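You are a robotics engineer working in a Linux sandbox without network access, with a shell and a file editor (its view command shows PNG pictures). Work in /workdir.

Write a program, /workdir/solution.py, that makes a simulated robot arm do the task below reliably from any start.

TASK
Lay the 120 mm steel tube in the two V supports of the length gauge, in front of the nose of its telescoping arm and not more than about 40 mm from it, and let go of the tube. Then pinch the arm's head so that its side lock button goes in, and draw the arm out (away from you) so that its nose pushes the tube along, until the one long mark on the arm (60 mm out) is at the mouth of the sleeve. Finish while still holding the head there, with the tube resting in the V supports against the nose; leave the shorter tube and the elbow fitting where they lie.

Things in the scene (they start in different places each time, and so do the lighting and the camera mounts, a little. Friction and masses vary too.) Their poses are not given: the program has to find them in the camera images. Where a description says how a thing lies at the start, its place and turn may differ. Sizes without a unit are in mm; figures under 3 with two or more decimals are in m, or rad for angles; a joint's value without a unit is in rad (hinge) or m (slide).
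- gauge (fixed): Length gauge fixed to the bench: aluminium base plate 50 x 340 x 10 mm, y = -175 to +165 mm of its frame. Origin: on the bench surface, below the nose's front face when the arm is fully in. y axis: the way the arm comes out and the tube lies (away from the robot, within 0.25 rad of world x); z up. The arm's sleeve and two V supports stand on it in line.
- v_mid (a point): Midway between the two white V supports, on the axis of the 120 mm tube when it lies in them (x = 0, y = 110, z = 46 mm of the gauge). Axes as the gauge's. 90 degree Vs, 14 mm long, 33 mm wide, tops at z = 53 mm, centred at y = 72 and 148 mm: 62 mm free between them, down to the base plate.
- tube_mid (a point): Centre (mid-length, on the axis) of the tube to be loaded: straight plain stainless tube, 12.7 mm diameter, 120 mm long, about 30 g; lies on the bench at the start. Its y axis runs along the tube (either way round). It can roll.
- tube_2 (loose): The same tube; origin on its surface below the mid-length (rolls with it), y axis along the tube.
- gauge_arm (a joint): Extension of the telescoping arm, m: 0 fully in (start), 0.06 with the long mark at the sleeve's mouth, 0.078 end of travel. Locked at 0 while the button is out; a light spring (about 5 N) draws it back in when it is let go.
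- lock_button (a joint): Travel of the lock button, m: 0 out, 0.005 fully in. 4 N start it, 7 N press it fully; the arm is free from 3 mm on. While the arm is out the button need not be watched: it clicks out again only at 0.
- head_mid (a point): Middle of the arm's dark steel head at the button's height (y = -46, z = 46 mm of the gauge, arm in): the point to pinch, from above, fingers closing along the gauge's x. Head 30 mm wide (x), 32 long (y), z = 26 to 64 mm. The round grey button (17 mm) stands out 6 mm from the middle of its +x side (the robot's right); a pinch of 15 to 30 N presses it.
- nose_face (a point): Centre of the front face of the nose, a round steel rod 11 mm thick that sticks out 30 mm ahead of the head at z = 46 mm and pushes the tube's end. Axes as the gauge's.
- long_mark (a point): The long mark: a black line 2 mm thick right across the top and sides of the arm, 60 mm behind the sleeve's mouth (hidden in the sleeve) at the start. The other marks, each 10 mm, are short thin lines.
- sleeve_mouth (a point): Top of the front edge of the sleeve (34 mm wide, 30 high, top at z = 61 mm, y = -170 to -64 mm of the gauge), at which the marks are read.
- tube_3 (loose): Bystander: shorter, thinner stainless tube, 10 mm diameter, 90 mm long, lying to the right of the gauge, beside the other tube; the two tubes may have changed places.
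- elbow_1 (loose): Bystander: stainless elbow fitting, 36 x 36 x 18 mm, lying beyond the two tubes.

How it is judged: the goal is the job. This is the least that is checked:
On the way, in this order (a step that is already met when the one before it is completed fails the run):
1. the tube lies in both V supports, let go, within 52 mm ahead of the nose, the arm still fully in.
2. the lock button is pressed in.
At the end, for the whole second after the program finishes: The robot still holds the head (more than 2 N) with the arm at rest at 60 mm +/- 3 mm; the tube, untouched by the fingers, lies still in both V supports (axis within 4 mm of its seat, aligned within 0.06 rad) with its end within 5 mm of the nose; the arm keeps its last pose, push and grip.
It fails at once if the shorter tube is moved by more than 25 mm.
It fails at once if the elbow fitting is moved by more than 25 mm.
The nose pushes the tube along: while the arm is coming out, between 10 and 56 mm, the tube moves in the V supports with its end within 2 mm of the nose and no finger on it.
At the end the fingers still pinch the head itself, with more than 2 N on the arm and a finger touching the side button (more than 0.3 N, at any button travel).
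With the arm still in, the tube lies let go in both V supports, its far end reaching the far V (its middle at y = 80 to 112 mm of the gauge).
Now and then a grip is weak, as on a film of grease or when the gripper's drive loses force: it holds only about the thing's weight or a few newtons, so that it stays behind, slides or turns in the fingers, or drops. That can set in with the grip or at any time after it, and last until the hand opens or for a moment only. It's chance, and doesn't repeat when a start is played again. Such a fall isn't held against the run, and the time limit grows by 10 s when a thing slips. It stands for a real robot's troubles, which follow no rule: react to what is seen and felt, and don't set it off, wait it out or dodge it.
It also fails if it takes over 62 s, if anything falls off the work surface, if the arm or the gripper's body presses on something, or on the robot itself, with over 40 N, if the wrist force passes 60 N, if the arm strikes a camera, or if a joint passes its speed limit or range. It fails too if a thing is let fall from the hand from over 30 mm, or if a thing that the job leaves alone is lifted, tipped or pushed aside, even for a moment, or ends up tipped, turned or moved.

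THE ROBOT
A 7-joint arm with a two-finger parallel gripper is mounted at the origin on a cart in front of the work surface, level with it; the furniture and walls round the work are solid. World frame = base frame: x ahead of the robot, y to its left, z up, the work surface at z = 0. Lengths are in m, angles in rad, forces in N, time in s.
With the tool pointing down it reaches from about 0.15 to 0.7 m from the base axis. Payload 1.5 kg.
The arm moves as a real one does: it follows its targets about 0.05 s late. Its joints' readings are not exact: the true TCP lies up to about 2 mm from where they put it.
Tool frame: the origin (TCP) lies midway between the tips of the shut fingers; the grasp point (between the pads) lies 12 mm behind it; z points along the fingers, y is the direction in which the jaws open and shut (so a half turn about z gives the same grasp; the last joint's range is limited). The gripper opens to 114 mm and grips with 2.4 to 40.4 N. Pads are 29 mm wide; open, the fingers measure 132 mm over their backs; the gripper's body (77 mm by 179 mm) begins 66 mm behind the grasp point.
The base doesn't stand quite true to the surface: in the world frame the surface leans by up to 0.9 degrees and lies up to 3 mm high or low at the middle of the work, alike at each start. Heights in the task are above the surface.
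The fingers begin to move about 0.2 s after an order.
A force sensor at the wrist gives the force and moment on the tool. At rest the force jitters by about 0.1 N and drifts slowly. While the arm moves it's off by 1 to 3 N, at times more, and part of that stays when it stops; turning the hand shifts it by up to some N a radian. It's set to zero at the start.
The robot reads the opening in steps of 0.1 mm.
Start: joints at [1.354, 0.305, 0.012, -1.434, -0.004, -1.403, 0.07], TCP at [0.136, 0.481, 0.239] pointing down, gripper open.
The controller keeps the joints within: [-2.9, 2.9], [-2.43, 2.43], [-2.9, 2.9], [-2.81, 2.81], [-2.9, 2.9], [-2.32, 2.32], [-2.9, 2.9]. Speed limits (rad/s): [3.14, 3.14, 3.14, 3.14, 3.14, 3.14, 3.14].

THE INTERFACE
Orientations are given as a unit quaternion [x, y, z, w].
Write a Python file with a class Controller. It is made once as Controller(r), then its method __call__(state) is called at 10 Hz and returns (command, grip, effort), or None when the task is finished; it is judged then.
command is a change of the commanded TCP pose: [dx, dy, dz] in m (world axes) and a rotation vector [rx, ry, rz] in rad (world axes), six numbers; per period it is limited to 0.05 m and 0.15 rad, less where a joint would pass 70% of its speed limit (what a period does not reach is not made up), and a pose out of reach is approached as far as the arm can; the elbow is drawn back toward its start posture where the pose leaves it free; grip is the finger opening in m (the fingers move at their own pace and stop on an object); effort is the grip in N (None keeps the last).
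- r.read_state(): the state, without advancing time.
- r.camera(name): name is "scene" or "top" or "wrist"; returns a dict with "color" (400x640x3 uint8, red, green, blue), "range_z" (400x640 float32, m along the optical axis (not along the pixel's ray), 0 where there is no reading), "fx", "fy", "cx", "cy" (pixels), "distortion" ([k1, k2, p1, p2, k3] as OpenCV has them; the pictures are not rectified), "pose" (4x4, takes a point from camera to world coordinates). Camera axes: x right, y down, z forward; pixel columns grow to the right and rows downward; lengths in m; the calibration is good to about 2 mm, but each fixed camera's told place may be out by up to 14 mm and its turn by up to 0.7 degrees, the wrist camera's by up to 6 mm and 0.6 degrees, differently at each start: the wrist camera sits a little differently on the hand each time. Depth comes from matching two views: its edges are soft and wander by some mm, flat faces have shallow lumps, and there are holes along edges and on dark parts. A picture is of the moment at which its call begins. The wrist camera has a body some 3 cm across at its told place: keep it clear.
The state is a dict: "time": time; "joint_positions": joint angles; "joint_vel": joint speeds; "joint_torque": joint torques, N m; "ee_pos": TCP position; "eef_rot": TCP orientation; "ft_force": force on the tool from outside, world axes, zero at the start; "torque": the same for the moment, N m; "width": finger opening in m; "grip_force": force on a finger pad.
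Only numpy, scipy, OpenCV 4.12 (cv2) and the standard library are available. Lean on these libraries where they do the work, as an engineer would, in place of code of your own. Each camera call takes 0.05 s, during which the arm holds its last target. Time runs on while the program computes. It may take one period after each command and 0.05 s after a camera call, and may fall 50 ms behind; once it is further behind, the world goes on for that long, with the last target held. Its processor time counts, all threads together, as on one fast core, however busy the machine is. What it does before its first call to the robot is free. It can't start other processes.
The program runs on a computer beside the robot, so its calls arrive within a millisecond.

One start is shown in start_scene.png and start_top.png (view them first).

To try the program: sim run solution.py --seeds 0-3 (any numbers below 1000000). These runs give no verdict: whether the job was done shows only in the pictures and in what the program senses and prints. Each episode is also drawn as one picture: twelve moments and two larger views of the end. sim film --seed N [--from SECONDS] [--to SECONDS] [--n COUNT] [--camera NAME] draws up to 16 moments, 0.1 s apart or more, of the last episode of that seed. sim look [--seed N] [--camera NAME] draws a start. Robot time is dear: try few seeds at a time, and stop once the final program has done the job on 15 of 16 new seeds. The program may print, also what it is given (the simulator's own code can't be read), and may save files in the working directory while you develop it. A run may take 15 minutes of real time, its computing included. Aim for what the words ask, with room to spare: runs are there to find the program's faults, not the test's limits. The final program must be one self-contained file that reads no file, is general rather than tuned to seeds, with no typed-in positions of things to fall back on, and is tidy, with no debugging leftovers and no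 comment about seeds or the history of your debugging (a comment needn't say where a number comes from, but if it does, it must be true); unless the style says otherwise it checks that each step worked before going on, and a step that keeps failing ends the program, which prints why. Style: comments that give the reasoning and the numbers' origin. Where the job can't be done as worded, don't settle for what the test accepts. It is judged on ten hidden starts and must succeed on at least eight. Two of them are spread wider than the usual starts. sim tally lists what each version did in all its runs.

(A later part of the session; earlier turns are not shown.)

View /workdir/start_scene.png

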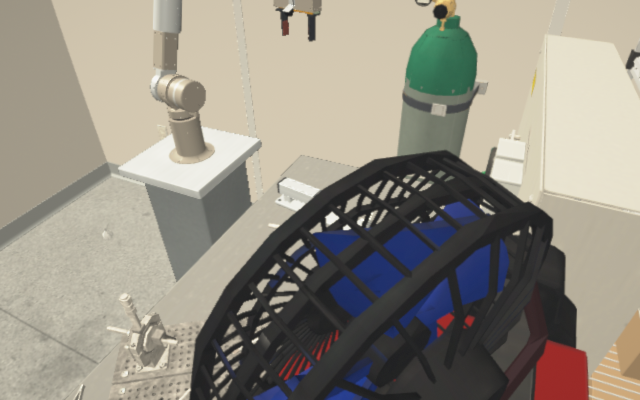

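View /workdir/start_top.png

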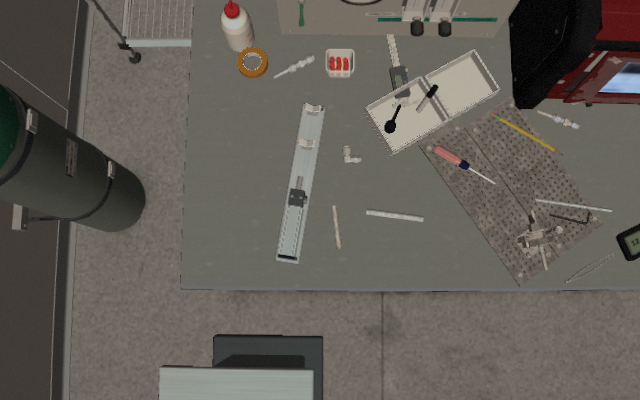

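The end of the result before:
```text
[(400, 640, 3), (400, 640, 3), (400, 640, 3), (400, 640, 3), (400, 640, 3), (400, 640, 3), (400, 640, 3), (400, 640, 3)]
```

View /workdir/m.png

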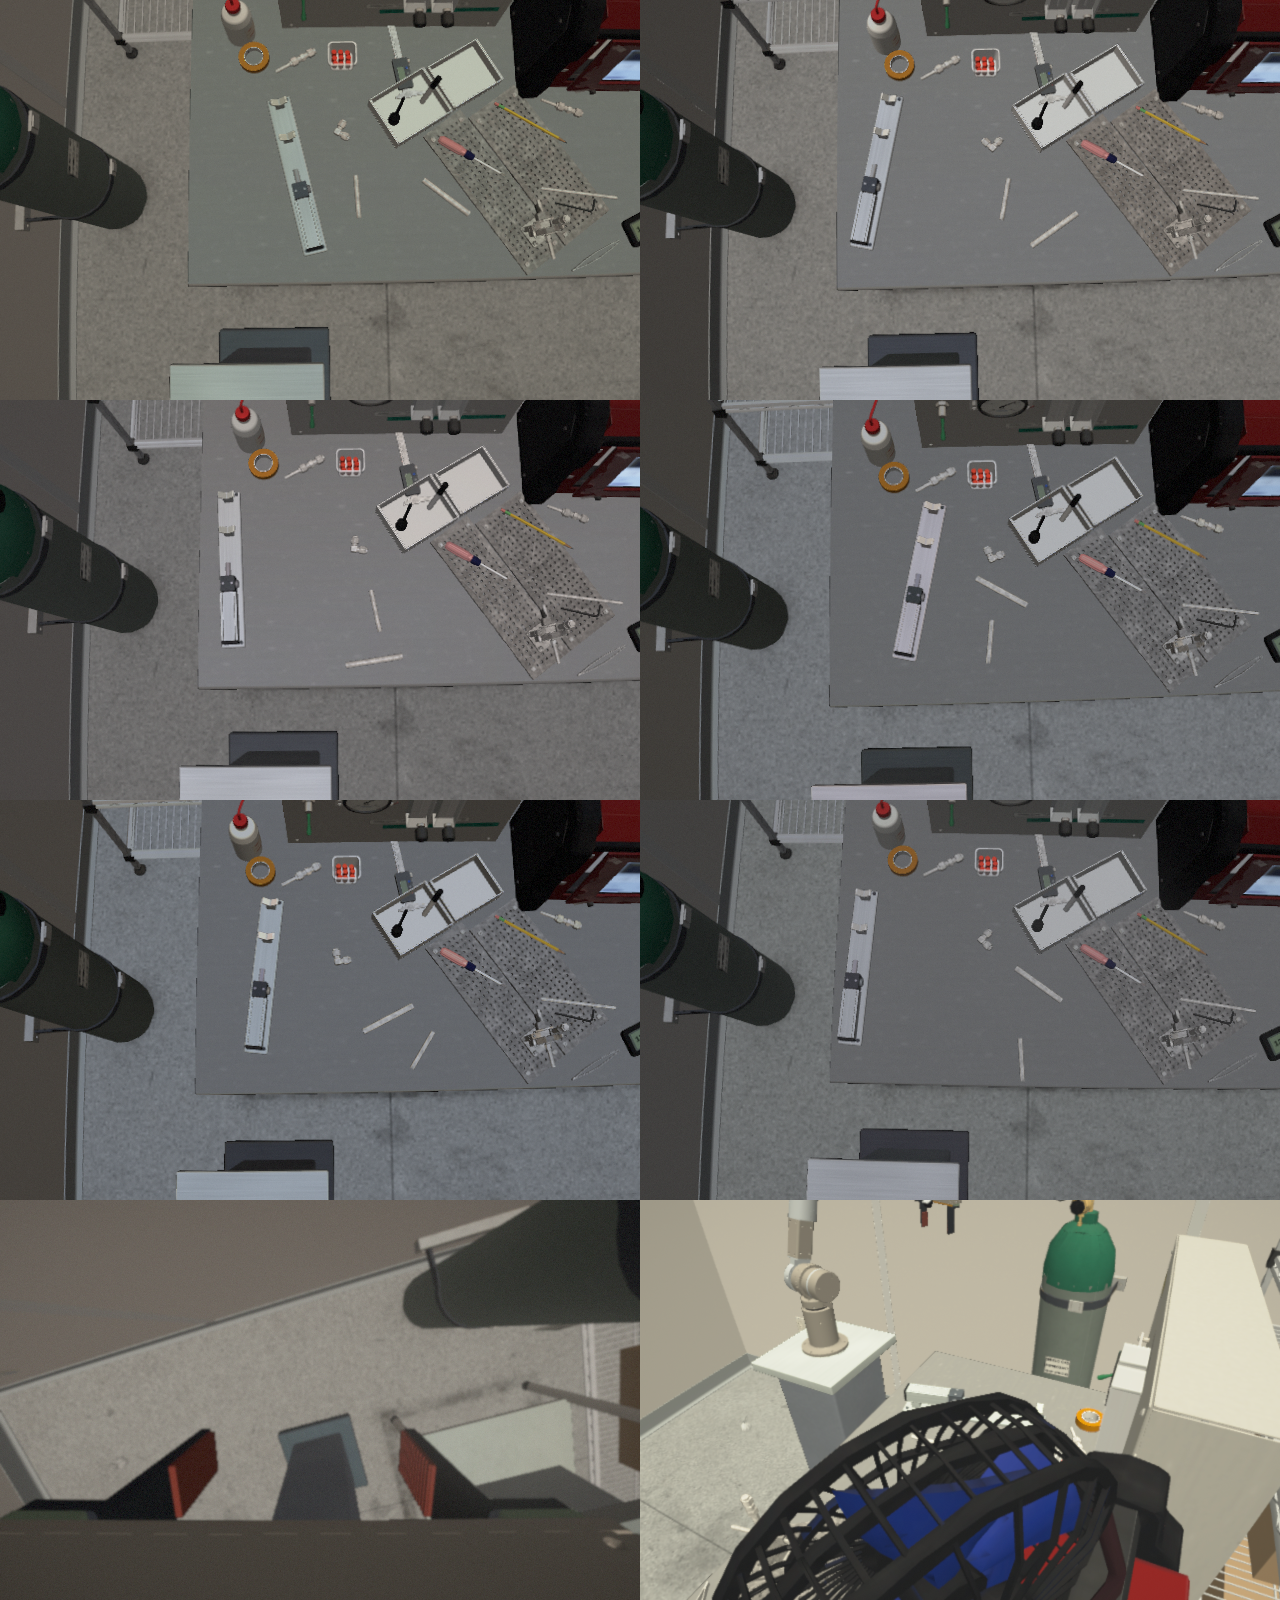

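```bash
cd /workdir; mkdir -p d; cat > dump.py <<'E'
import numpy as np,pickle,time,os
class Controller:
    def __init__(s,r):
        s.r=r
    def __call__(s,st):
        np.set_printoptions(precision=4,suppress=True)
        d={n:s.r.camera(n) for n in('top','wrist','scene')}
        d['st']=st
        print(st)
        for n in('top','wrist','scene'): print(n,{k:v for k,v in d[n].items() if k not in('color','range_z')})
        pickle.dump(d,open('/workdir/d/start_%d.pkl'%(int(d['top']['color'].sum())%100000),'wb'))
        return None
E
sim run dump.py --seeds 1-3; ls d
```

```text
seed 1: ran (1.45 s)
  peaks (forces smoothed over 0.04 s; joint_speed as a share of its limit): {'wrist_N': 0.38, 'joint_speed': 0.01}
  printed:
    {'time': 0.0, 'joint_positions': array([ 1.352 ,  0.3049,  0.0145, -1.4388,  0.001 , -1.3998,  0.0686]), 'joint_vel': array([ 0.0078, -0.0001,  0.0001,  0.0019, -0.0119, -0.0004, -0.0054]), 'joint_torque': array([  0.2   , -20.1659,  -0.3837,   8.3195,  -0.338 ,  -0.0136,
             0.0204]), 'ee_pos': array([0.1337, 0.4809, 0.2365]), 'eef_rot': array([ 0.797 ,  0.604 , -0.0025, -0.0014]), 'ft_force': array([0., 0., 0.]), 'torque': array([ 0.006 , -0.0137,  0.004 ]), 'grip_force': 0.0, 'width': 0.11424}
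    top {'fx': 653.4099345329878, 'fy': 653.4099345329878, 'cx': 326.8572388061285, 'cy': 187.35644336698152, 'distortion': array([-0.1517,  0.    ,  0.    ,  0.    ,  0.    ]), 'pose': array([[-0.0188, -0.9879,  0.154 ,  0.2918],
           [-0.9998,  0.0194,  0.0024, -0.1593],
           [-0.0054, -0.1539, -0.9881,  1.3515],
           [ 0.    ,  0.    ,  0.    ,  1.    ]])}
    wrist {'fx': 280.689401085471, 'fy': 280.689401085471, 'cx': 322.59015281431743, 'cy': 203.00016812431718, 'distortion': array([-0.013,  0.   ,  0.   ,  0.   ,  0.   ]), 'pose': array([[ 0.9626, -0.2615, -0.0707,  0.1588],
           [-0.2709, -0.9334, -0.2355,  0.5447],
           [-0.0044,  0.2458, -0.9693,  0.4015],
           [ 0.    ,  0.    ,  0.    ,  1.    ]])}
    scene {'fx': 414.5714995943674, 'fy': 414.5714995943674, 'cx': 326.0483754822726, 'cy': 205.38248382013538, 'distortion': array([-0.0647,  0.    ,  0.    ,  0.    ,  0.    ]), 'pose': array([[ 0.9059,  0.2725, -0.3241,  0.8467],
           [ 0.4231, -0.5526,  0.7181, -0.8186],
           [ 0.0165, -0.7877, -0.6159,  0.6273],
           [ 0.    ,  0.    ,  0.    ,  1.    ]])}
seed 2: ran (1.45 s)
  peaks (forces smoothed over 0.04 s; joint_speed as a share of its limit): {'wrist_N': 0.38, 'joint_speed': 0.01}
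  printed:
    {'time': 0.0, 'joint_positions': array([ 1.352 ,  0.3049,  0.0145, -1.4388,  0.001 , -1.3998,  0.0686]), 'joint_vel': array([ 0.0096,  0.0004, -0.0005,  0.    , -0.012 , -0.001 , -0.0057]), 'joint_torque': array([  0.1966, -20.1864,  -0.417 ,   8.2927,  -0.3518,  -0.0206,
            -0.0034]), 'ee_pos': array([0.1337, 0.4809, 0.2365]), 'eef_rot': array([ 0.797 ,  0.604 , -0.0025, -0.0014]), 'ft_force': array([0., 0., 0.]), 'torque': array([ 0.0015,  0.0078, -0.0043]), 'grip_force': 0.0, 'width': 0.11424}
    top {'fx': 653.4099345329878, 'fy': 653.4099345329878, 'cx': 326.8572388061285, 'cy': 187.35644336698152, 'distortion': array([-0.1517,  0.    ,  0.    ,  0.    ,  0.    ]), 'pose': array([[-0.0302, -0.9837,  0.1772,  0.2846],
           [-0.9994,  0.0322,  0.0084, -0.1708],
           [-0.014 , -0.1768, -0.9841,  1.3892],
           [ 0.    ,  0.    ,  0.    ,  1.    ]])}
    wrist {'fx': 280.689401085471, 'fy': 280.689401085471, 'cx': 322.59015281431743, 'cy': 203.00016812431718, 'distortion': array([-0.013,  0.   ,  0.   ,  0.   ,  0.   ]), 'pose': array([[ 0.9626, -0.2615, -0.0707,  0.1588],
           [-0.2709, -0.9334, -0.2355,  0.5447],
           [-0.0044,  0.2458, -0.9693,  0.4015],
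           [ 0.    ,  0.    ,  0.    ,  1.    ]])}
    scene {'fx': 414.5714995943674, 'fy': 414.5714995943674, 'cx': 326.0483754822726, 'cy': 205.38248382013538, 'distortion': array([-0.0647,  0.    ,  0.    ,  0.    ,  0.    ]), 'pose': array([[ 0.896 ,  0.2912, -0.3354,  0.8198],
           [ 0.4435, -0.5456,  0.7111, -0.8332],
           [ 0.0241, -0.7858, -0.618 ,  0.6326],
           [ 0.    ,  0.    ,  0.    ,  1.    ]])}
seed 3: ran (1.45 s)
  peaks (forces smoothed over 0.04 s; joint_speed as a share of its limit): {'wrist_N': 0.38, 'joint_speed': 0.01}
  printed:
    {'time': 0.0, 'joint_positions': array([ 1.352 ,  0.3049,  0.0145, -1.4388,  0.001 , -1.3998,  0.0686]), 'joint_vel': array([ 0.009 ,  0.0006, -0.0014,  0.0003, -0.0126, -0.002 , -0.0059]), 'joint_torque': array([  0.2193, -20.1769,  -0.4054,   8.2724,  -0.3524,  -0.0077,
             0.0251]), 'ee_pos': array([0.1337, 0.4809, 0.2365]), 'eef_rot': array([ 0.797 ,  0.604 , -0.0025, -0.0014]), 'ft_force': array([0., 0., 0.]), 'torque': array([-0.004 , -0.0055, -0.0084]), 'grip_force': 0.0, 'width': 0.11424}
    top {'fx': 653.4099345329878, 'fy': 653.4099345329878, 'cx': 326.8572388061285, 'cy': 187.35644336698152, 'distortion': array([-0.1517,  0.    ,  0.    ,  0.    ,  0.    ]), 'pose': array([[-0.012 , -0.9869,  0.1609,  0.299 ],
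           [-0.9999,  0.0125,  0.0021, -0.1707],
           [-0.0041, -0.1609, -0.987 ,  1.3826],
           [ 0.    ,  0.    ,  0.    ,  1.    ]])}
    wrist {'fx': 280.689401085471, 'fy': 280.689401085471, 'cx': 322.59015281431743, 'cy': 203.00016812431718, 'distortion': array([-0.013,  0.   ,  0.   ,  0.   ,  0.   ]), 'pose': array([[ 0.9626, -0.2615, -0.0707,  0.1588],
           [-0.2709, -0.9334, -0.2355,  0.5447],
           [-0.0044,  0.2458, -0.9693,  0.4015],
           [ 0.    ,  0.    ,  0.    ,  1.    ]])}
    scene {'fx': 414.5714995943674, 'fy': 414.5714995943674, 'cx': 326.0483754822726, 'cy': 205.38248382013538, 'distortion': array([-0.0647,  0.    ,  0.    ,  0.    ,  0.    ]), 'pose': array([[ 0.8907,  0.3006, -0.341 ,  0.8319],
           [ 0.4534, -0.5337,  0.7138, -0.8198],
           [ 0.0326, -0.7904, -0.6117,  0.6376],
           [ 0.    ,  0.    ,  0.    ,  1.    ]])}
3 run
start_53408.pkl
start_71432.pkl
start_83441.pkl
```

```bash
cd /workdir; cat > u.py <<'E'
import numpy as np,cv2,pickle,glob
from scipy.spatial.transform import Rotation as Rot
np.set_printoptions(precision=4,suppress=True,linewidth=160)
def cloud(c):
    K=np.array([[c['fx'],0,c['cx']],[0,c['fy'],c['cy']],[0,0,1]])
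    uv=np.stack(np.meshgrid(np.arange(640.),np.arange(400.)),-1).reshape(-1,1,2)
    n=cv2.undistortPoints(uv,K,c['distortion']).reshape(400,640,2)
    p=np.dstack([n,np.ones((400,640))])*c['range_z'][...,None]
    P=p@c['pose'][:3,:3].T+c['pose'][:3,3]
    P[c['range_z']<=0]=np.nan
    return P
def hv(z,a=-.02,b=.08):
    im=cv2.applyColorMap(np.uint8(np.clip(np.nan_to_num((z-a)/(b-a)),0,1)*255),cv2.COLORMAP_TURBO); im[np.isnan(z)]=0; return im
E
python3 -c "
from u import *
R=[]
for f in glob.glob('d/start*'):
    d=pickle.load(open(f,'rb'));c=d['top'];P=cloud(c)
    R.append(np.hstack([c['color'][...,::-1],hv(P[...,2])]))
    for n in ('top','scene'):
      Q=cloud(d[n]).reshape(-1,3);Q=Q[~np.isnan(Q[:,0])]
      for z in np.arange(-.1,.7,.1):
        q=Q[(Q[:,2]>z)&(Q[:,2]<z+.1)&(Q[:,1]>.25)&(Q[:,1]<.85)&(Q[:,0]>.25)&(Q[:,0]<.7)]
        if len(q):print(n,round(z,1),len(q),np.percentile(q,1,0),np.percentile(q,99,0))
    print([ (uv,P[uv[1],uv[0]]) for uv in [(200,280),(240,20),(400,20),(430,100),(540,50),(540,230),(450,280)]])
st=d['st'];T=np.eye(4);T[:3,:3]=Rot.from_quat(st['eef_rot']).as_matrix();T[:3,3]=st['ee_pos'];print(T,np.linalg.inv(T)@d['wrist']['pose'],sep='\n')
c=d['wrist'];R.append(np.hstack([c['color'][...,::-1],hv(np.where(c['range_z']>0,c['range_z'],np.nan),0,.3)]))
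cv2.imwrite('m.png',np.vstack(R))"
```

View /workdir/m.png

```text
top -0.1 1571 [ 0.5196  0.4376 -0.0988] [ 0.6951  0.5735 -0.0009]
top 0.0 1533 [0.5197 0.4329 0.0011] [0.692  0.5536 0.0994]
top 0.1 2140 [0.5254 0.4334 0.1009] [0.6964 0.5141 0.199 ]
top 0.2 912 [0.5588 0.4403 0.2004] [0.694  0.4715 0.2724]
top 0.3 45 [0.6216 0.3845 0.3156] [0.6521 0.4167 0.3853]
scene -0.1 2478 [ 0.2556  0.4515 -0.0986] [ 0.6966  0.7406 -0.0011]
scene 0.0 2750 [0.2554 0.4413 0.001 ] [0.6973 0.7412 0.0994]
scene 0.1 3212 [0.2554 0.4484 0.1008] [0.6972 0.7395 0.1992]
scene 0.2 4445 [0.2569 0.4551 0.2012] [0.6977 0.7376 0.2993]
scene 0.3 1653 [0.2865 0.3893 0.3004] [0.6972 0.7358 0.3971]
scene 0.4 8 [0.6011 0.3939 0.4003] [0.6127 0.4122 0.4027]
[((200, 280), array([0.3425, 0.1148, 0.0125])), ((240, 20), array([0.8557, 0.0054, 0.1641])), ((400, 20), array([ 0.8777, -0.3273,  0.0893])), ((430, 100), array([ 0.7078, -0.3856,  0.0527])), ((540, 50), array([ 0.7584, -0.5865,  0.2006])), ((540, 230), array([ 0.4154, -0.5836,  0.1035])), ((450, 280), array([nan, nan, nan]))]
top -0.1 1781 [ 0.4987  0.4583 -0.0988] [ 0.6859  0.5745 -0.0011]
top 0.0 1861 [0.5014 0.4417 0.0011] [0.6853 0.5402 0.0993]
top 0.1 1667 [0.5268 0.4542 0.1008] [0.6891 0.497  0.1977]
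top 0.2 5 [0.6074 0.4592 0.2002] [0.6282 0.462  0.2032]
scene -0.1 2437 [ 0.256   0.4385 -0.0991] [ 0.6973  0.7271 -0.0011]
scene 0.0 2783 [0.2552 0.4264 0.0012] [0.6972 0.7265 0.0992]
scene 0.1 3190 [0.2547 0.4369 0.1011] [0.697  0.7266 0.199 ]
scene 0.2 4372 [0.2563 0.4421 0.2014] [0.698  0.7232 0.299 ]
scene 0.3 1476 [0.2906 0.3769 0.3002] [0.697  0.7232 0.395 ]
[((200, 280), array([ 0.3138,  0.1116, -0.0076])), ((240, 20), array([0.8281, 0.0123, 0.121 ])), ((400, 20), array([ 0.8621, -0.3213,  0.0253])), ((430, 100), array([ 0.6891, -0.3818, -0.0031])), ((540, 50), array([ 0.7366, -0.5737,  0.1711])), ((540, 230), array([ 0.3959, -0.5749,  0.0849])), ((450, 280), array([nan, nan, nan]))]
top -0.1 1619 [ 0.5082  0.4262 -0.0986] [ 0.6892  0.5597 -0.0007]
top 0.0 1992 [0.5048 0.4183 0.0012] [0.6899 0.5305 0.0992]
top 0.1 1931 [0.5149 0.4288 0.1008] [0.6956 0.497  0.1992]
top 0.2 712 [0.5537 0.4302 0.2004] [0.6873 0.4613 0.2704]
top 0.3 68 [0.6034 0.3726 0.3097] [0.6574 0.4085 0.3864]
scene -0.1 2444 [ 0.2552  0.4376 -0.0989] [ 0.6974  0.7286 -0.0009]
scene 0.0 2790 [0.255  0.4271 0.0011] [0.6973 0.7264 0.0988]
scene 0.1 3267 [0.2553 0.4397 0.1011] [0.6972 0.7269 0.1992]
scene 0.2 4517 [0.2565 0.4502 0.2013] [0.6973 0.728  0.2988]
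scene 0.3 2407 [0.2612 0.384  0.3004] [0.6973 0.7288 0.3967]
scene 0.4 70 [0.5243 0.4389 0.4001] [0.6259 0.534  0.413 ]
[((200, 280), array([0.3292, 0.1025, 0.0029])), ((240, 20), array([0.8424, 0.0027, 0.1565])), ((400, 20), array([ 0.8675, -0.3273,  0.0885])), ((430, 100), array([ 0.7091, -0.3933,  0.0253])), ((540, 50), array([ 0.7717, -0.599 ,  0.1624])), ((540, 230), array([ 0.4153, -0.5894,  0.111 ])), ((450, 280), array([ 0.3229, -0.4248,  0.003 ]))]
[[ 0.2703  0.9628 -0.0057  0.1337]
 [ 0.9628 -0.2703 -0.0008  0.4809]
 [-0.0023 -0.0052 -1.      0.2365]
 [ 0.      0.      0.      1.    ]]
[[-0.0006 -0.9699 -0.2436  0.0679]
 [ 1.     -0.0008  0.0007  0.006 ]
 [-0.0009 -0.2436  0.9699 -0.1652]
 [ 0.      0.      0.      1.    ]]
```

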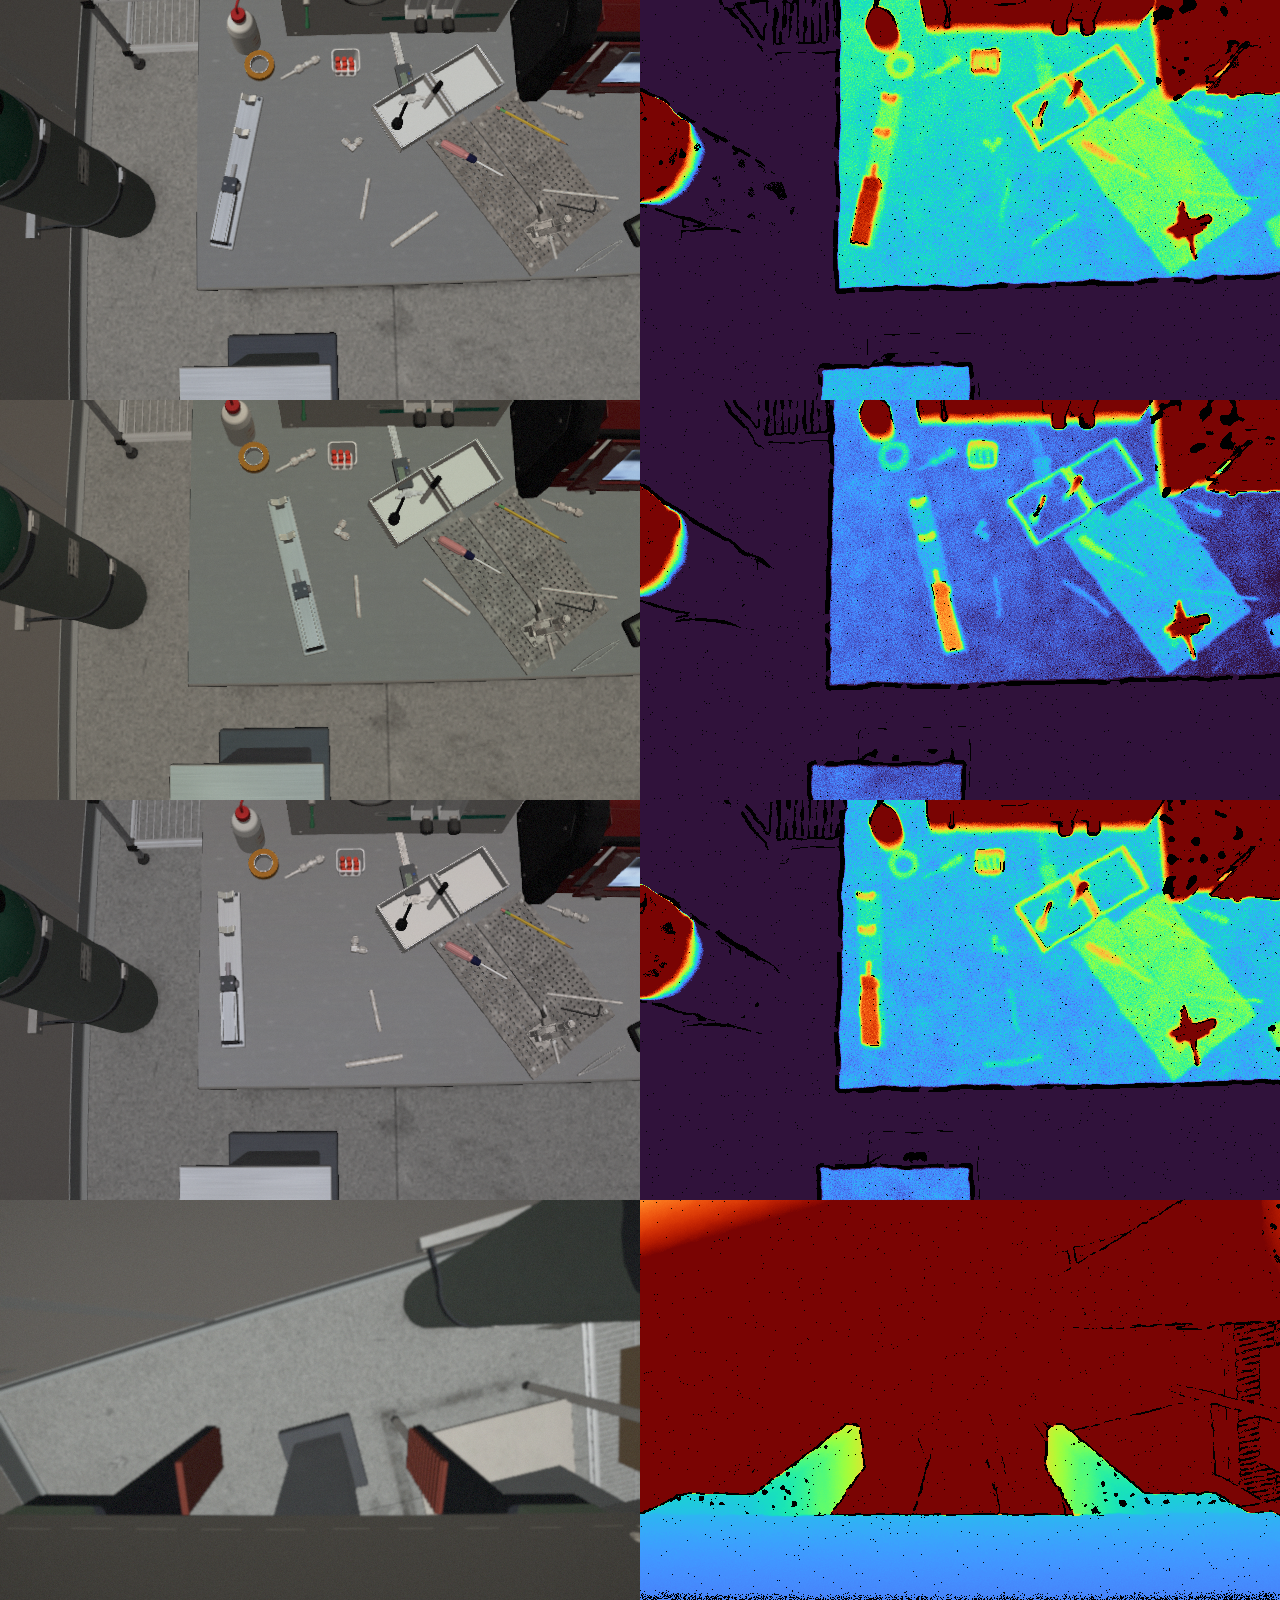

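```bash
cd /workdir; cat > ex.py <<'E'
import numpy as np,cv2,pickle
from scipy.spatial.transform import Rotation as Rot
np.set_printoptions(precision=4,suppress=True,linewidth=160)
def cloud(c):
    K=np.array([[c['fx'],0,c['cx']],[0,c['fy'],c['cy']],[0,0,1]])
    uv=np.stack(np.meshgrid(np.arange(640.),np.arange(400.)),-1).reshape(-1,1,2)
    n=cv2.undistortPoints(uv,K,c['distortion']).reshape(400,640,2)
    p=np.dstack([n,np.ones((400,640))])*c['range_z'][...,None]
    P=p@c['pose'][:3,:3].T+c['pose'][:3,3]
    P[c['range_z']<=0]=np.nan
    return P
def coarse(c):
    P=cloud(c);q=P[::3,::3].reshape(-1,3);q=q[(abs(q[:,2])<.04)&(q[:,0]>.25)]
    A=np.c_[q[:,:2],np.ones(len(q))];k=np.ones(len(q),bool)
    for t in(.012,.008,.006,.005,.005,.005):
        pl=np.linalg.lstsq(A[k],q[k,2],rcond=None)[0];k=abs(A@pl-q[:,2])<t
    H=P[...,2]-P[...,:2]@pl[:2]-pl[2]
    out={}
    g=c['color'].mean(2);bg=np.median(g[abs(H)<.004])
    for name,m,L,W in(('g',(H>.045)&(H<.08),.14,.033),('t',(g>bg*1.17)&(abs(np.nan_to_num(H))<.03),.12,.012)):
        n,lab=cv2.connectedComponents(np.uint8(m));best=9
        for i in range(1,n):
            p=P[lab==i];p=p[~np.isnan(p[:,0])]
            if len(p)<100:continue
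            (x,y),(a,b),an=cv2.minAreaRect(np.float32(p[:,:2]))
            if a<b:a,b,an=b,a,an+90
            e=abs(a-L)+abs(b-W)
            if e<best and .25<x<.7:best=e;out[name]=(np.array([x,y]),np.radians((an+90)%180-90),a,b)
    return out
def down(y): return Rot.from_euler('z',y)*Rot.from_euler('x',np.pi)
class Controller:
    def __init__(s,r):
        s.r=r;s.g=s.run();s.w=.114;s.D=[]
    def __call__(s,st):
        s.st=st;return next(s.g,None)
    def move(s,p,y,v=.3,hold=4):
        p=np.array(p);dp=p-s.p;dr=(down(y)*s.R.inv()).as_rotvec()
        n=int(np.ceil(max(np.linalg.norm(dp)/v,np.linalg.norm(dr)/.8,.3)*10));u=np.diff((1-np.cos(np.linspace(0,np.pi,n+1)))/2)
        for a in u: yield np.r_[dp*a,dr*a],s.w,25
        s.p=p;s.R=down(y)
        for i in range(hold): yield np.zeros(6),s.w,25
    def snap(s,n):
        st=s.r.read_state();s.D.append((n,s.r.camera('wrist'),st));print(n,round(st['time'],2),st['ee_pos']-s.p,(Rot.from_quat(st['eef_rot'])*s.R.inv()).as_rotvec(),st['joint_positions'],st['ft_force'],st['width'])
    def run(s):
        s.p=s.st['ee_pos'];s.R=Rot.from_quat(s.st['eef_rot'])
        top=s.r.camera('top');o=coarse(top);print(o);s.D.append(('top',top,s.st));s.snap('start')
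        gp,gy=o['g'][:2];u=np.array([np.cos(gy),np.sin(gy)]);g0=gp+.1*u;tp,ty=o['t'][:2]
        yield from s.move([.35,.2,.24],.5,hold=0)
        yield from s.move([*g0,.2],gy);s.snap('g20')
        yield from s.move([*(g0+.04*u),.1],gy);s.snap('g10')
        yield from s.move([*(g0+.04*u),.1],gy+1.5);s.snap('g10+')
        yield from s.move([*(g0+.04*u),.1],gy-1.5);s.snap('g10-')
        s.w=.06
        yield from s.move([*(g0-.046*u),.085],gy);s.snap('head')
        s.w=.114
        yield from s.move([*tp,.2],0);s.snap('t20')
        yield from s.move([*tp,.09],ty);s.snap('t09')
        s.w=.04
        yield from s.move([*tp,.04],ty,hold=10);s.snap('t04')
        s.w=0
        for i in range(12):
            yield np.zeros(6),s.w,25
            print(s.st['width'],s.st['grip_force'],end='; ')
        s.snap('shut')
        pickle.dump(s.D,open('/workdir/d/ex_%d.pkl'%(int(top['color'].sum())%100000),'wb'))
E
python3 -c "
from ex import *;import glob
for f in glob.glob('d/start*'): print(coarse(pickle.load(open(f,'rb'))['top']))" && sim run ex.py --seeds 1-2; ls d pics
```

```text
{'g': (array([0.5534, 0.4821]), np.float64(-0.793193169329083), 0.13189300894737244, 0.02949225716292858), 't': (array([ 0.4382, -0.3412]), np.float64(-0.9886429612041617), 0.12214020639657974, 0.010074753314256668)}
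{'g': (array([ 0.4518, -0.1103]), np.float64(0.20294697317305857), 0.16780617833137512, 0.036045681685209274), 't': (array([ 0.4795, -0.4066]), np.float64(0.9096081297967985), 0.1201508417725563, 0.01319902017712593)}
{'g': (array([0.4734, 0.0345]), np.float64(0.049795811029436816), 0.14735445380210876, 0.038006097078323364), 't': (array([ 0.3671, -0.2638]), np.float64(-1.4198264517092394), 0.12161089479923248, 0.010200537741184235)}
seed 1: ran (19.92 s, 0.07 s of it while the program computed)
  peaks (forces smoothed over 0.04 s; joint_speed as a share of its limit): {'wrist_N': 3.01, 'joint_speed': 0.38}
  printed:
    {'g': (array([ 0.4518, -0.1103]), np.float64(0.20294697317305857), 0.16780617833137512, 0.036045681685209274), 't': (array([ 0.4795, -0.4066]), np.float64(0.9096081297967985), 0.1201508417725563, 0.01319902017712593)}
    start 0.12 [ 0.0005 -0.0002  0.    ] [-0.0003 -0.0006 -0.0006] [ 1.3514  0.3049  0.0143 -1.4388  0.0004 -1.4001  0.0685] [ 0.3845 -0.1684  0.2291] 0.11424
    g20 2.98 [0.0041 0.0036 0.0015] [-0.0044 -0.0041  0.0057] [ 0.0791  0.5146 -0.2825 -1.2663  0.1366 -1.3748 -0.4031] [-0.6635  0.1817 -0.0266] 0.114036
    g10 3.83 [ 0.0021 -0.0021  0.0005] [-0.0055 -0.0025 -0.0048] [ 0.0209  0.6445 -0.1758 -1.3182  0.108  -1.1852 -0.3587] [-0.3955  0.0854 -0.4737] 0.114036
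    g10+ 6.17 [0.0005 0.0003 0.0019] [ 0.0029 -0.0032 -0.0004] [-0.187   0.5831  0.1649 -1.3863 -0.0947 -1.177  -1.7153] [-0.1091  0.1284 -0.0203] 0.114036
    g10- 10.43 [0.0021 0.0003 0.002 ] [-0.0038  0.0044 -0.0019] [ 0.0536  0.6601 -0.2295 -1.2989  0.1455 -1.2029  1.1169] [-0.3237  0.3775  0.202 ] 0.114036
    head 12.78 [0.0012 0.0002 0.0027] [-0.0049 -0.004  -0.0001] [-0.1922  0.4418  0.0901 -1.6651 -0.05   -1.0323 -0.2881] [-0.3994  0.0586  0.3462] 0.059976
    t20 14.32 [0.0026 0.0014 0.0024] [-0.0056 -0.0025  0.0018] [-0.669   0.6193  0.0474 -1.0485 -0.0307 -1.4691 -0.6293] [-0.6915  0.0601  0.1449] 0.114036
    t09 15.97 [0.0018 0.     0.0023] [-0.0015 -0.0059 -0.0012] [-0.7531  0.665   0.1794 -1.2706 -0.1157 -1.2103 -1.4794] [-0.1522 -0.2056  0.1132] 0.114036
    t04 17.32 [0.002  0.0004 0.0027] [-0.0019 -0.0061 -0.001 ] [-0.7226  0.7172  0.1264 -1.321  -0.0907 -1.1029 -1.4953] [-0.092  -0.075  -0.1417] 0.039984
    0.039984 0.0; 0.039984 0.0; 0.033048 0.0; 0.022236 0.0; 0.011016 0.0; 0.001836 0.0; 0.000408 0.0; 0.000408 0.0; 0.000408 0.0; 0.000408 0.0; 0.000408 0.0; 0.000408 0.0; shut 18.57 [0.002  0.0004 0.0021] [-0.0014 -0.0056 -0.001 ] [-0.7084  0.7213  0.1023 -1.3159 -0.0732 -1.1026 -1.5074] [-0.0217  0.1534  0.069 ] 0.000408
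seed 2: stopped at 2.53 s: the arm or the gripper's body pressed on something with over 40 N (gripper body/arm wrist3 on gas_cylinder_c3) (2.53 s, 0.07 s of it while the program computed)
  peaks (forces smoothed over 0.04 s; joint_speed as a share of its limit): {'wrist_N': 47.05, 'joint_speed': 0.72}
  printed:
    {'g': (array([0.5534, 0.4821]), np.float64(-0.793193169329083), 0.13189300894737244, 0.02949225716292858), 't': (array([ 0.4382, -0.3412]), np.float64(-0.9886429612041617), 0.12214020639657974, 0.010074753314256668)}
    start 0.12 [ 0.0005 -0.0002  0.    ] [-0.0003 -0.0006 -0.0007] [ 1.3514  0.3049  0.0143 -1.4388  0.0004 -1.4     0.0687] [ 0.5157 -0.3537 -0.1532] 0.11424
seed 1 drawn, picture: /workdir/pics/film_5_1.png
seed 2 drawn, picture: /workdir/pics/film_5_2.png
2 run
d:
ex_83441.pkl
start_53408.pkl
start_71432.pkl
start_83441.pkl

pics:
film_5_1.png
film_5_2.png
look_1.png
look_2.png
look_3.png
look_4.png
look_5.png
look_6.png
look_7.png
look_8.png
```

```bash
cd /workdir; python3 -c "
from u import *
D=pickle.load(open('d/ex_83441.pkl','rb'))
R=[np.hstack([c['color'][...,::-1],hv(cloud(c)[...,2])]) for n,c,s in D[2:]]
cv2.imwrite('m.png',np.vstack([R[0],R[1],R[2],R[4]]));cv2.imwrite('m2.png',np.vstack(R[5:]))"
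```

View /workdir/m.png

View /workdir/m2.png

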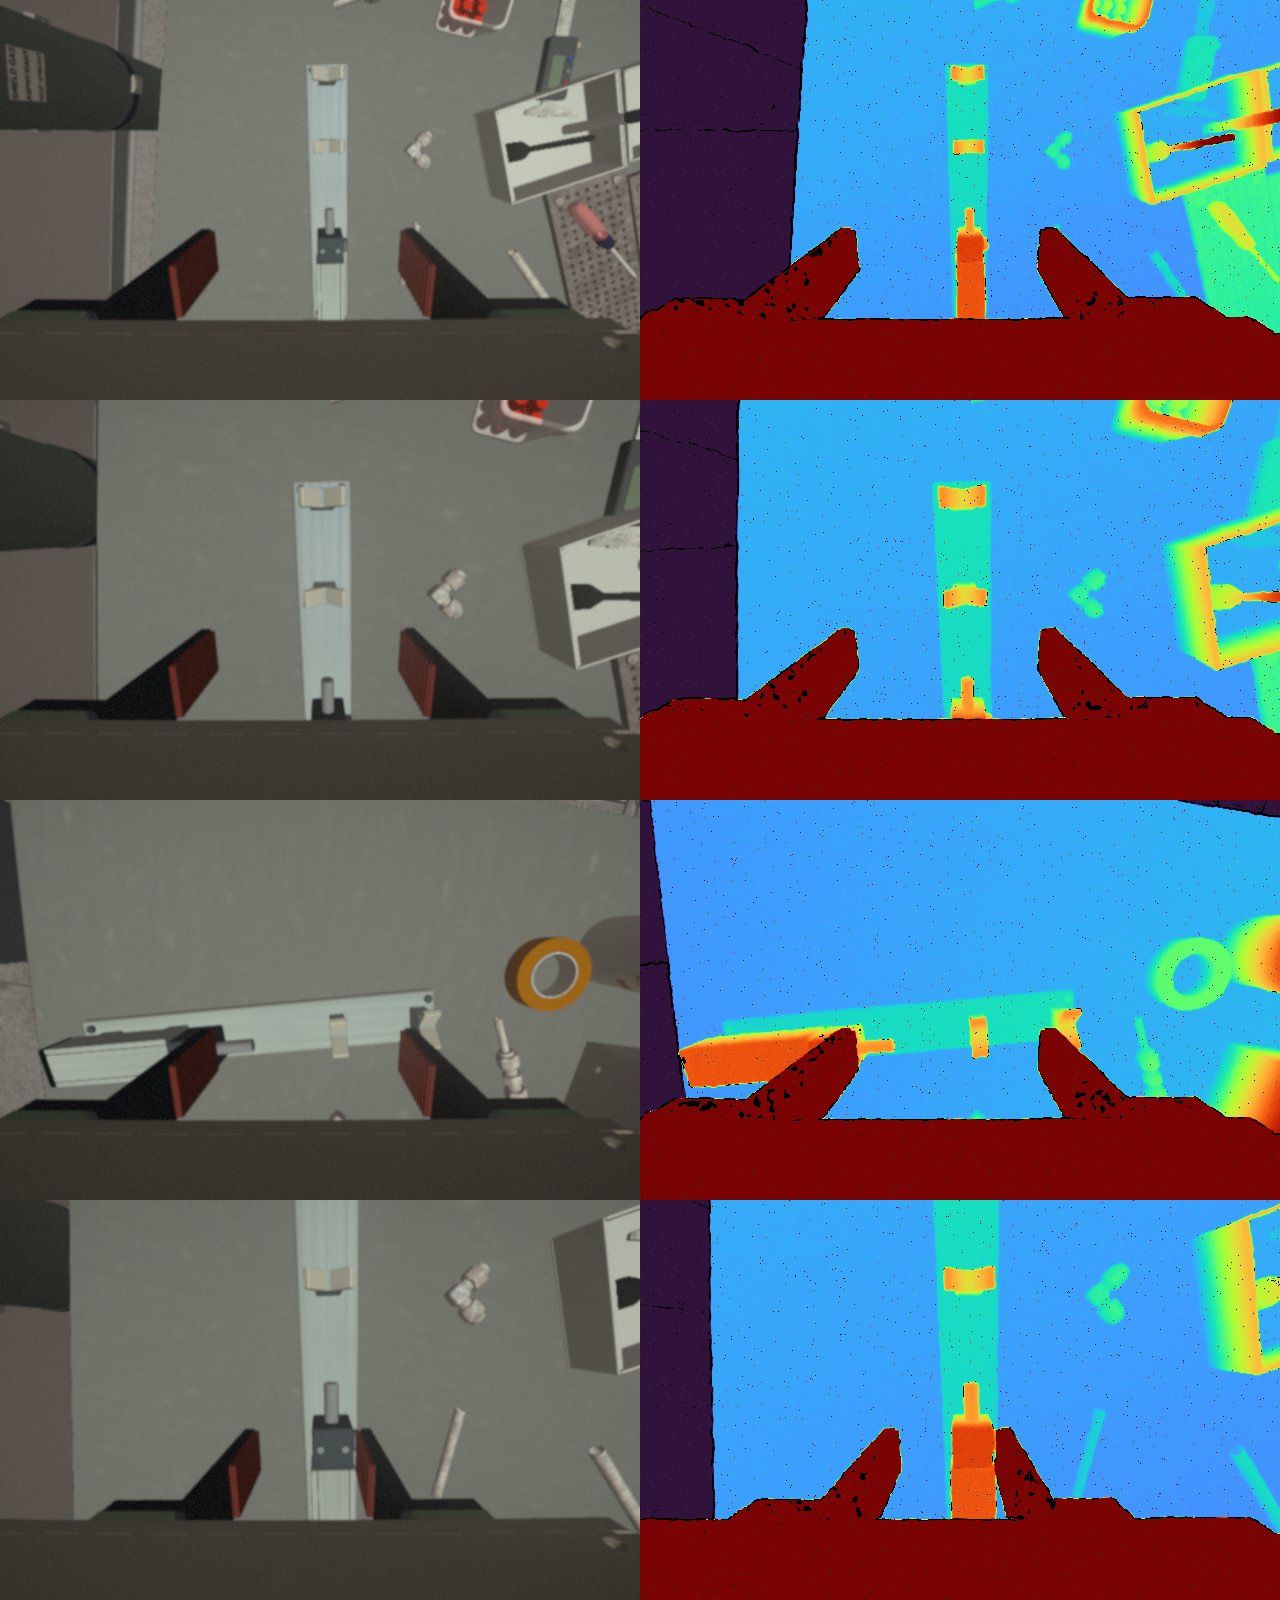

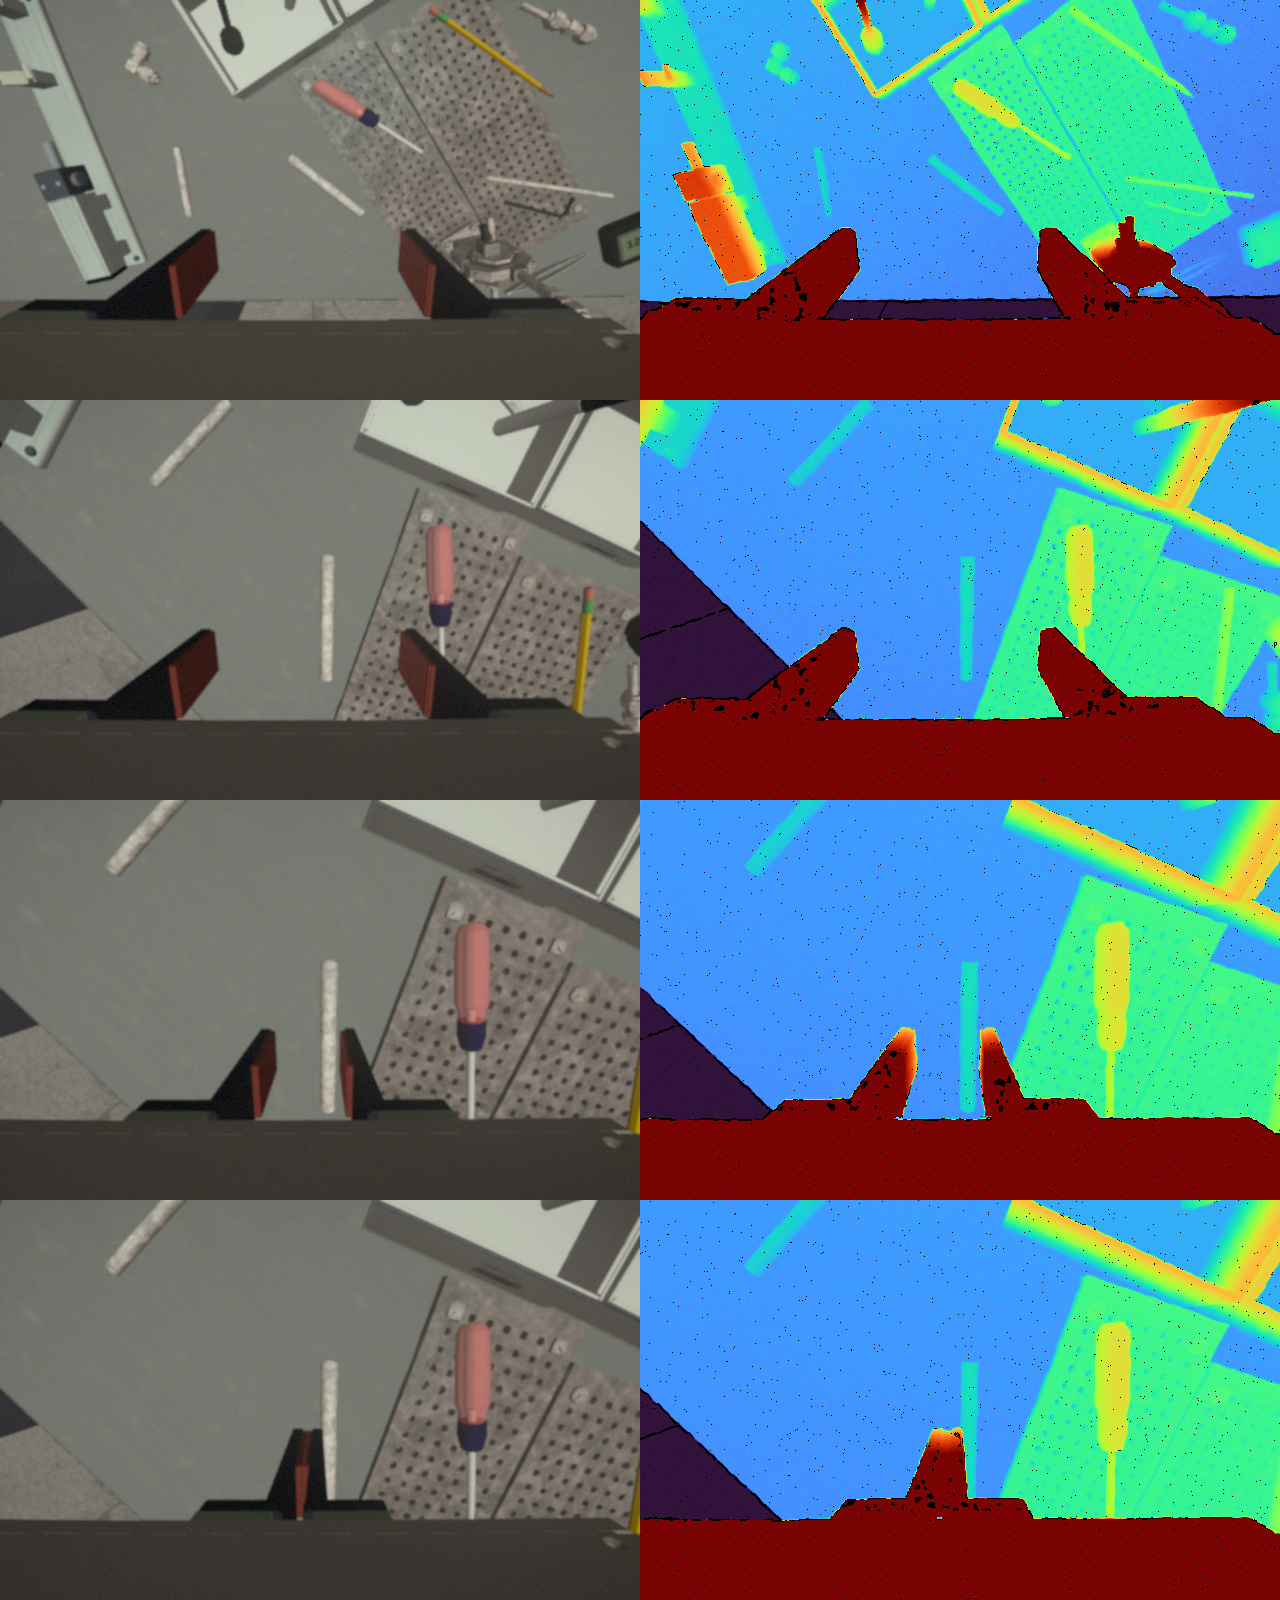

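```bash
cd /workdir; cat > a.py <<'E'
from u import *
def TT(st):
    T=np.eye(4);T[:3,:3]=Rot.from_quat(st['eef_rot']).as_matrix();T[:3,3]=st['ee_pos'];return T
D=pickle.load(open('d/ex_83441.pkl','rb'))
for n,c,s in D[1:]:
    M=np.linalg.inv(TT(s))@c['pose'];P=cloud(c);q=P[::3,::3].reshape(-1,3);q=q[(abs(q[:,2])<.02)]
    if n=='start':continue
    A=np.c_[q[:,:2]-[.5,-.2],np.ones(len(q))];k=np.ones(len(q),bool)
    for t in(.008,.006,.004,.003,.002,.002,.002):
        pl=np.linalg.lstsq(A[k],q[k,2],rcond=None)[0];k=abs(A@pl-q[:,2])<t
    print(n,M[:3,3],pl,k.mean(),np.std((A@pl-q[:,2])[k]))
rows=[]
for f in glob.glob('d/start*'):
    d=pickle.load(open(f,'rb'));c=dict(d['wrist']);c['pose']=np.linalg.inv(TT(d['st']))@c['pose'];P=cloud(c)
    m=P[...,2]<.02;p=P[m]*1000;col=c['color'][m][:,::-1]
    ims=[]
    for a,b,w,o in((1,2,800,400),(0,2,400,150)):
        im=np.full((480,w,3),255,np.uint8)
        for g in range(-100,100,10):
            im[:,np.clip(o+g*4,0,w-1)]=200 if g else 100; im[np.clip(420+g*4,0,479)]=200 if g else 100
        x=np.int32(p[:,a]*4+o);y=np.int32(p[:,b]*4+420);k=(x>=0)&(x<w)&(y>=0)&(y<480);im[y[k],x[k]]=col[k];ims.append(im)
    ims.append(cv2.resize(c['color'][210:330,140:240,::-1],None,fx=4,fy=4,interpolation=cv2.INTER_CUBIC))
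    rows.append(np.hstack(ims))
    b=P[335:390,100:540].reshape(-1,3);b=b[~np.isnan(b[:,0])];print('body',b.mean(0),np.linalg.svd(b-b.mean(0),full_matrices=False)[2][2])
cv2.imwrite('m.png',np.vstack(rows))
E
python3 a.py
```

View /workdir/m.png

```text
g20 [ 0.0679  0.006  -0.1652] [0.0064 0.0056 0.0004] 0.775484235826382 0.0007878655751161603
g10 [ 0.0679  0.006  -0.1652] [0.0063 0.0054 0.0008] 0.844666790192082 0.0007219735687711008
g10+ [ 0.0679  0.006  -0.1652] [0.0085 0.0007 0.0011] 0.8977443609022556 0.0007018737051764618
g10- [ 0.0679  0.006  -0.1652] [ 0.0104  0.0087 -0.0001] 0.8626855600539811 0.0007009884344853011
head [ 0.0679  0.006  -0.1652] [0.0063 0.0052 0.0002] 0.8617400298816228 0.000688351734917625
t20 [ 0.0679  0.006  -0.1652] [0.0082 0.0076 0.001 ] 0.602340472510488 0.0008006962991974382
t09 [ 0.0679  0.006  -0.1652] [0.0119 0.0048 0.0008] 0.6994145945632644 0.0008284585620923601
t04 [ 0.0679  0.006  -0.1652] [ 0.0008 -0.0604 -0.0055] 0.27129233804669517 0.0011605708369532618
shut [ 0.0679  0.006  -0.1652] [ 0.0043 -0.0603 -0.0054] 0.2618508942038354 0.0011550697553036286
body [ 0.0166  0.0054 -0.1114] [-0.9999 -0.0046 -0.0134]
body [ 0.019   0.0053 -0.1139] [-0.9999  0.0027 -0.0161]
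body [ 0.0216  0.0054 -0.1167] [-0.9998 -0.     -0.0192]
```

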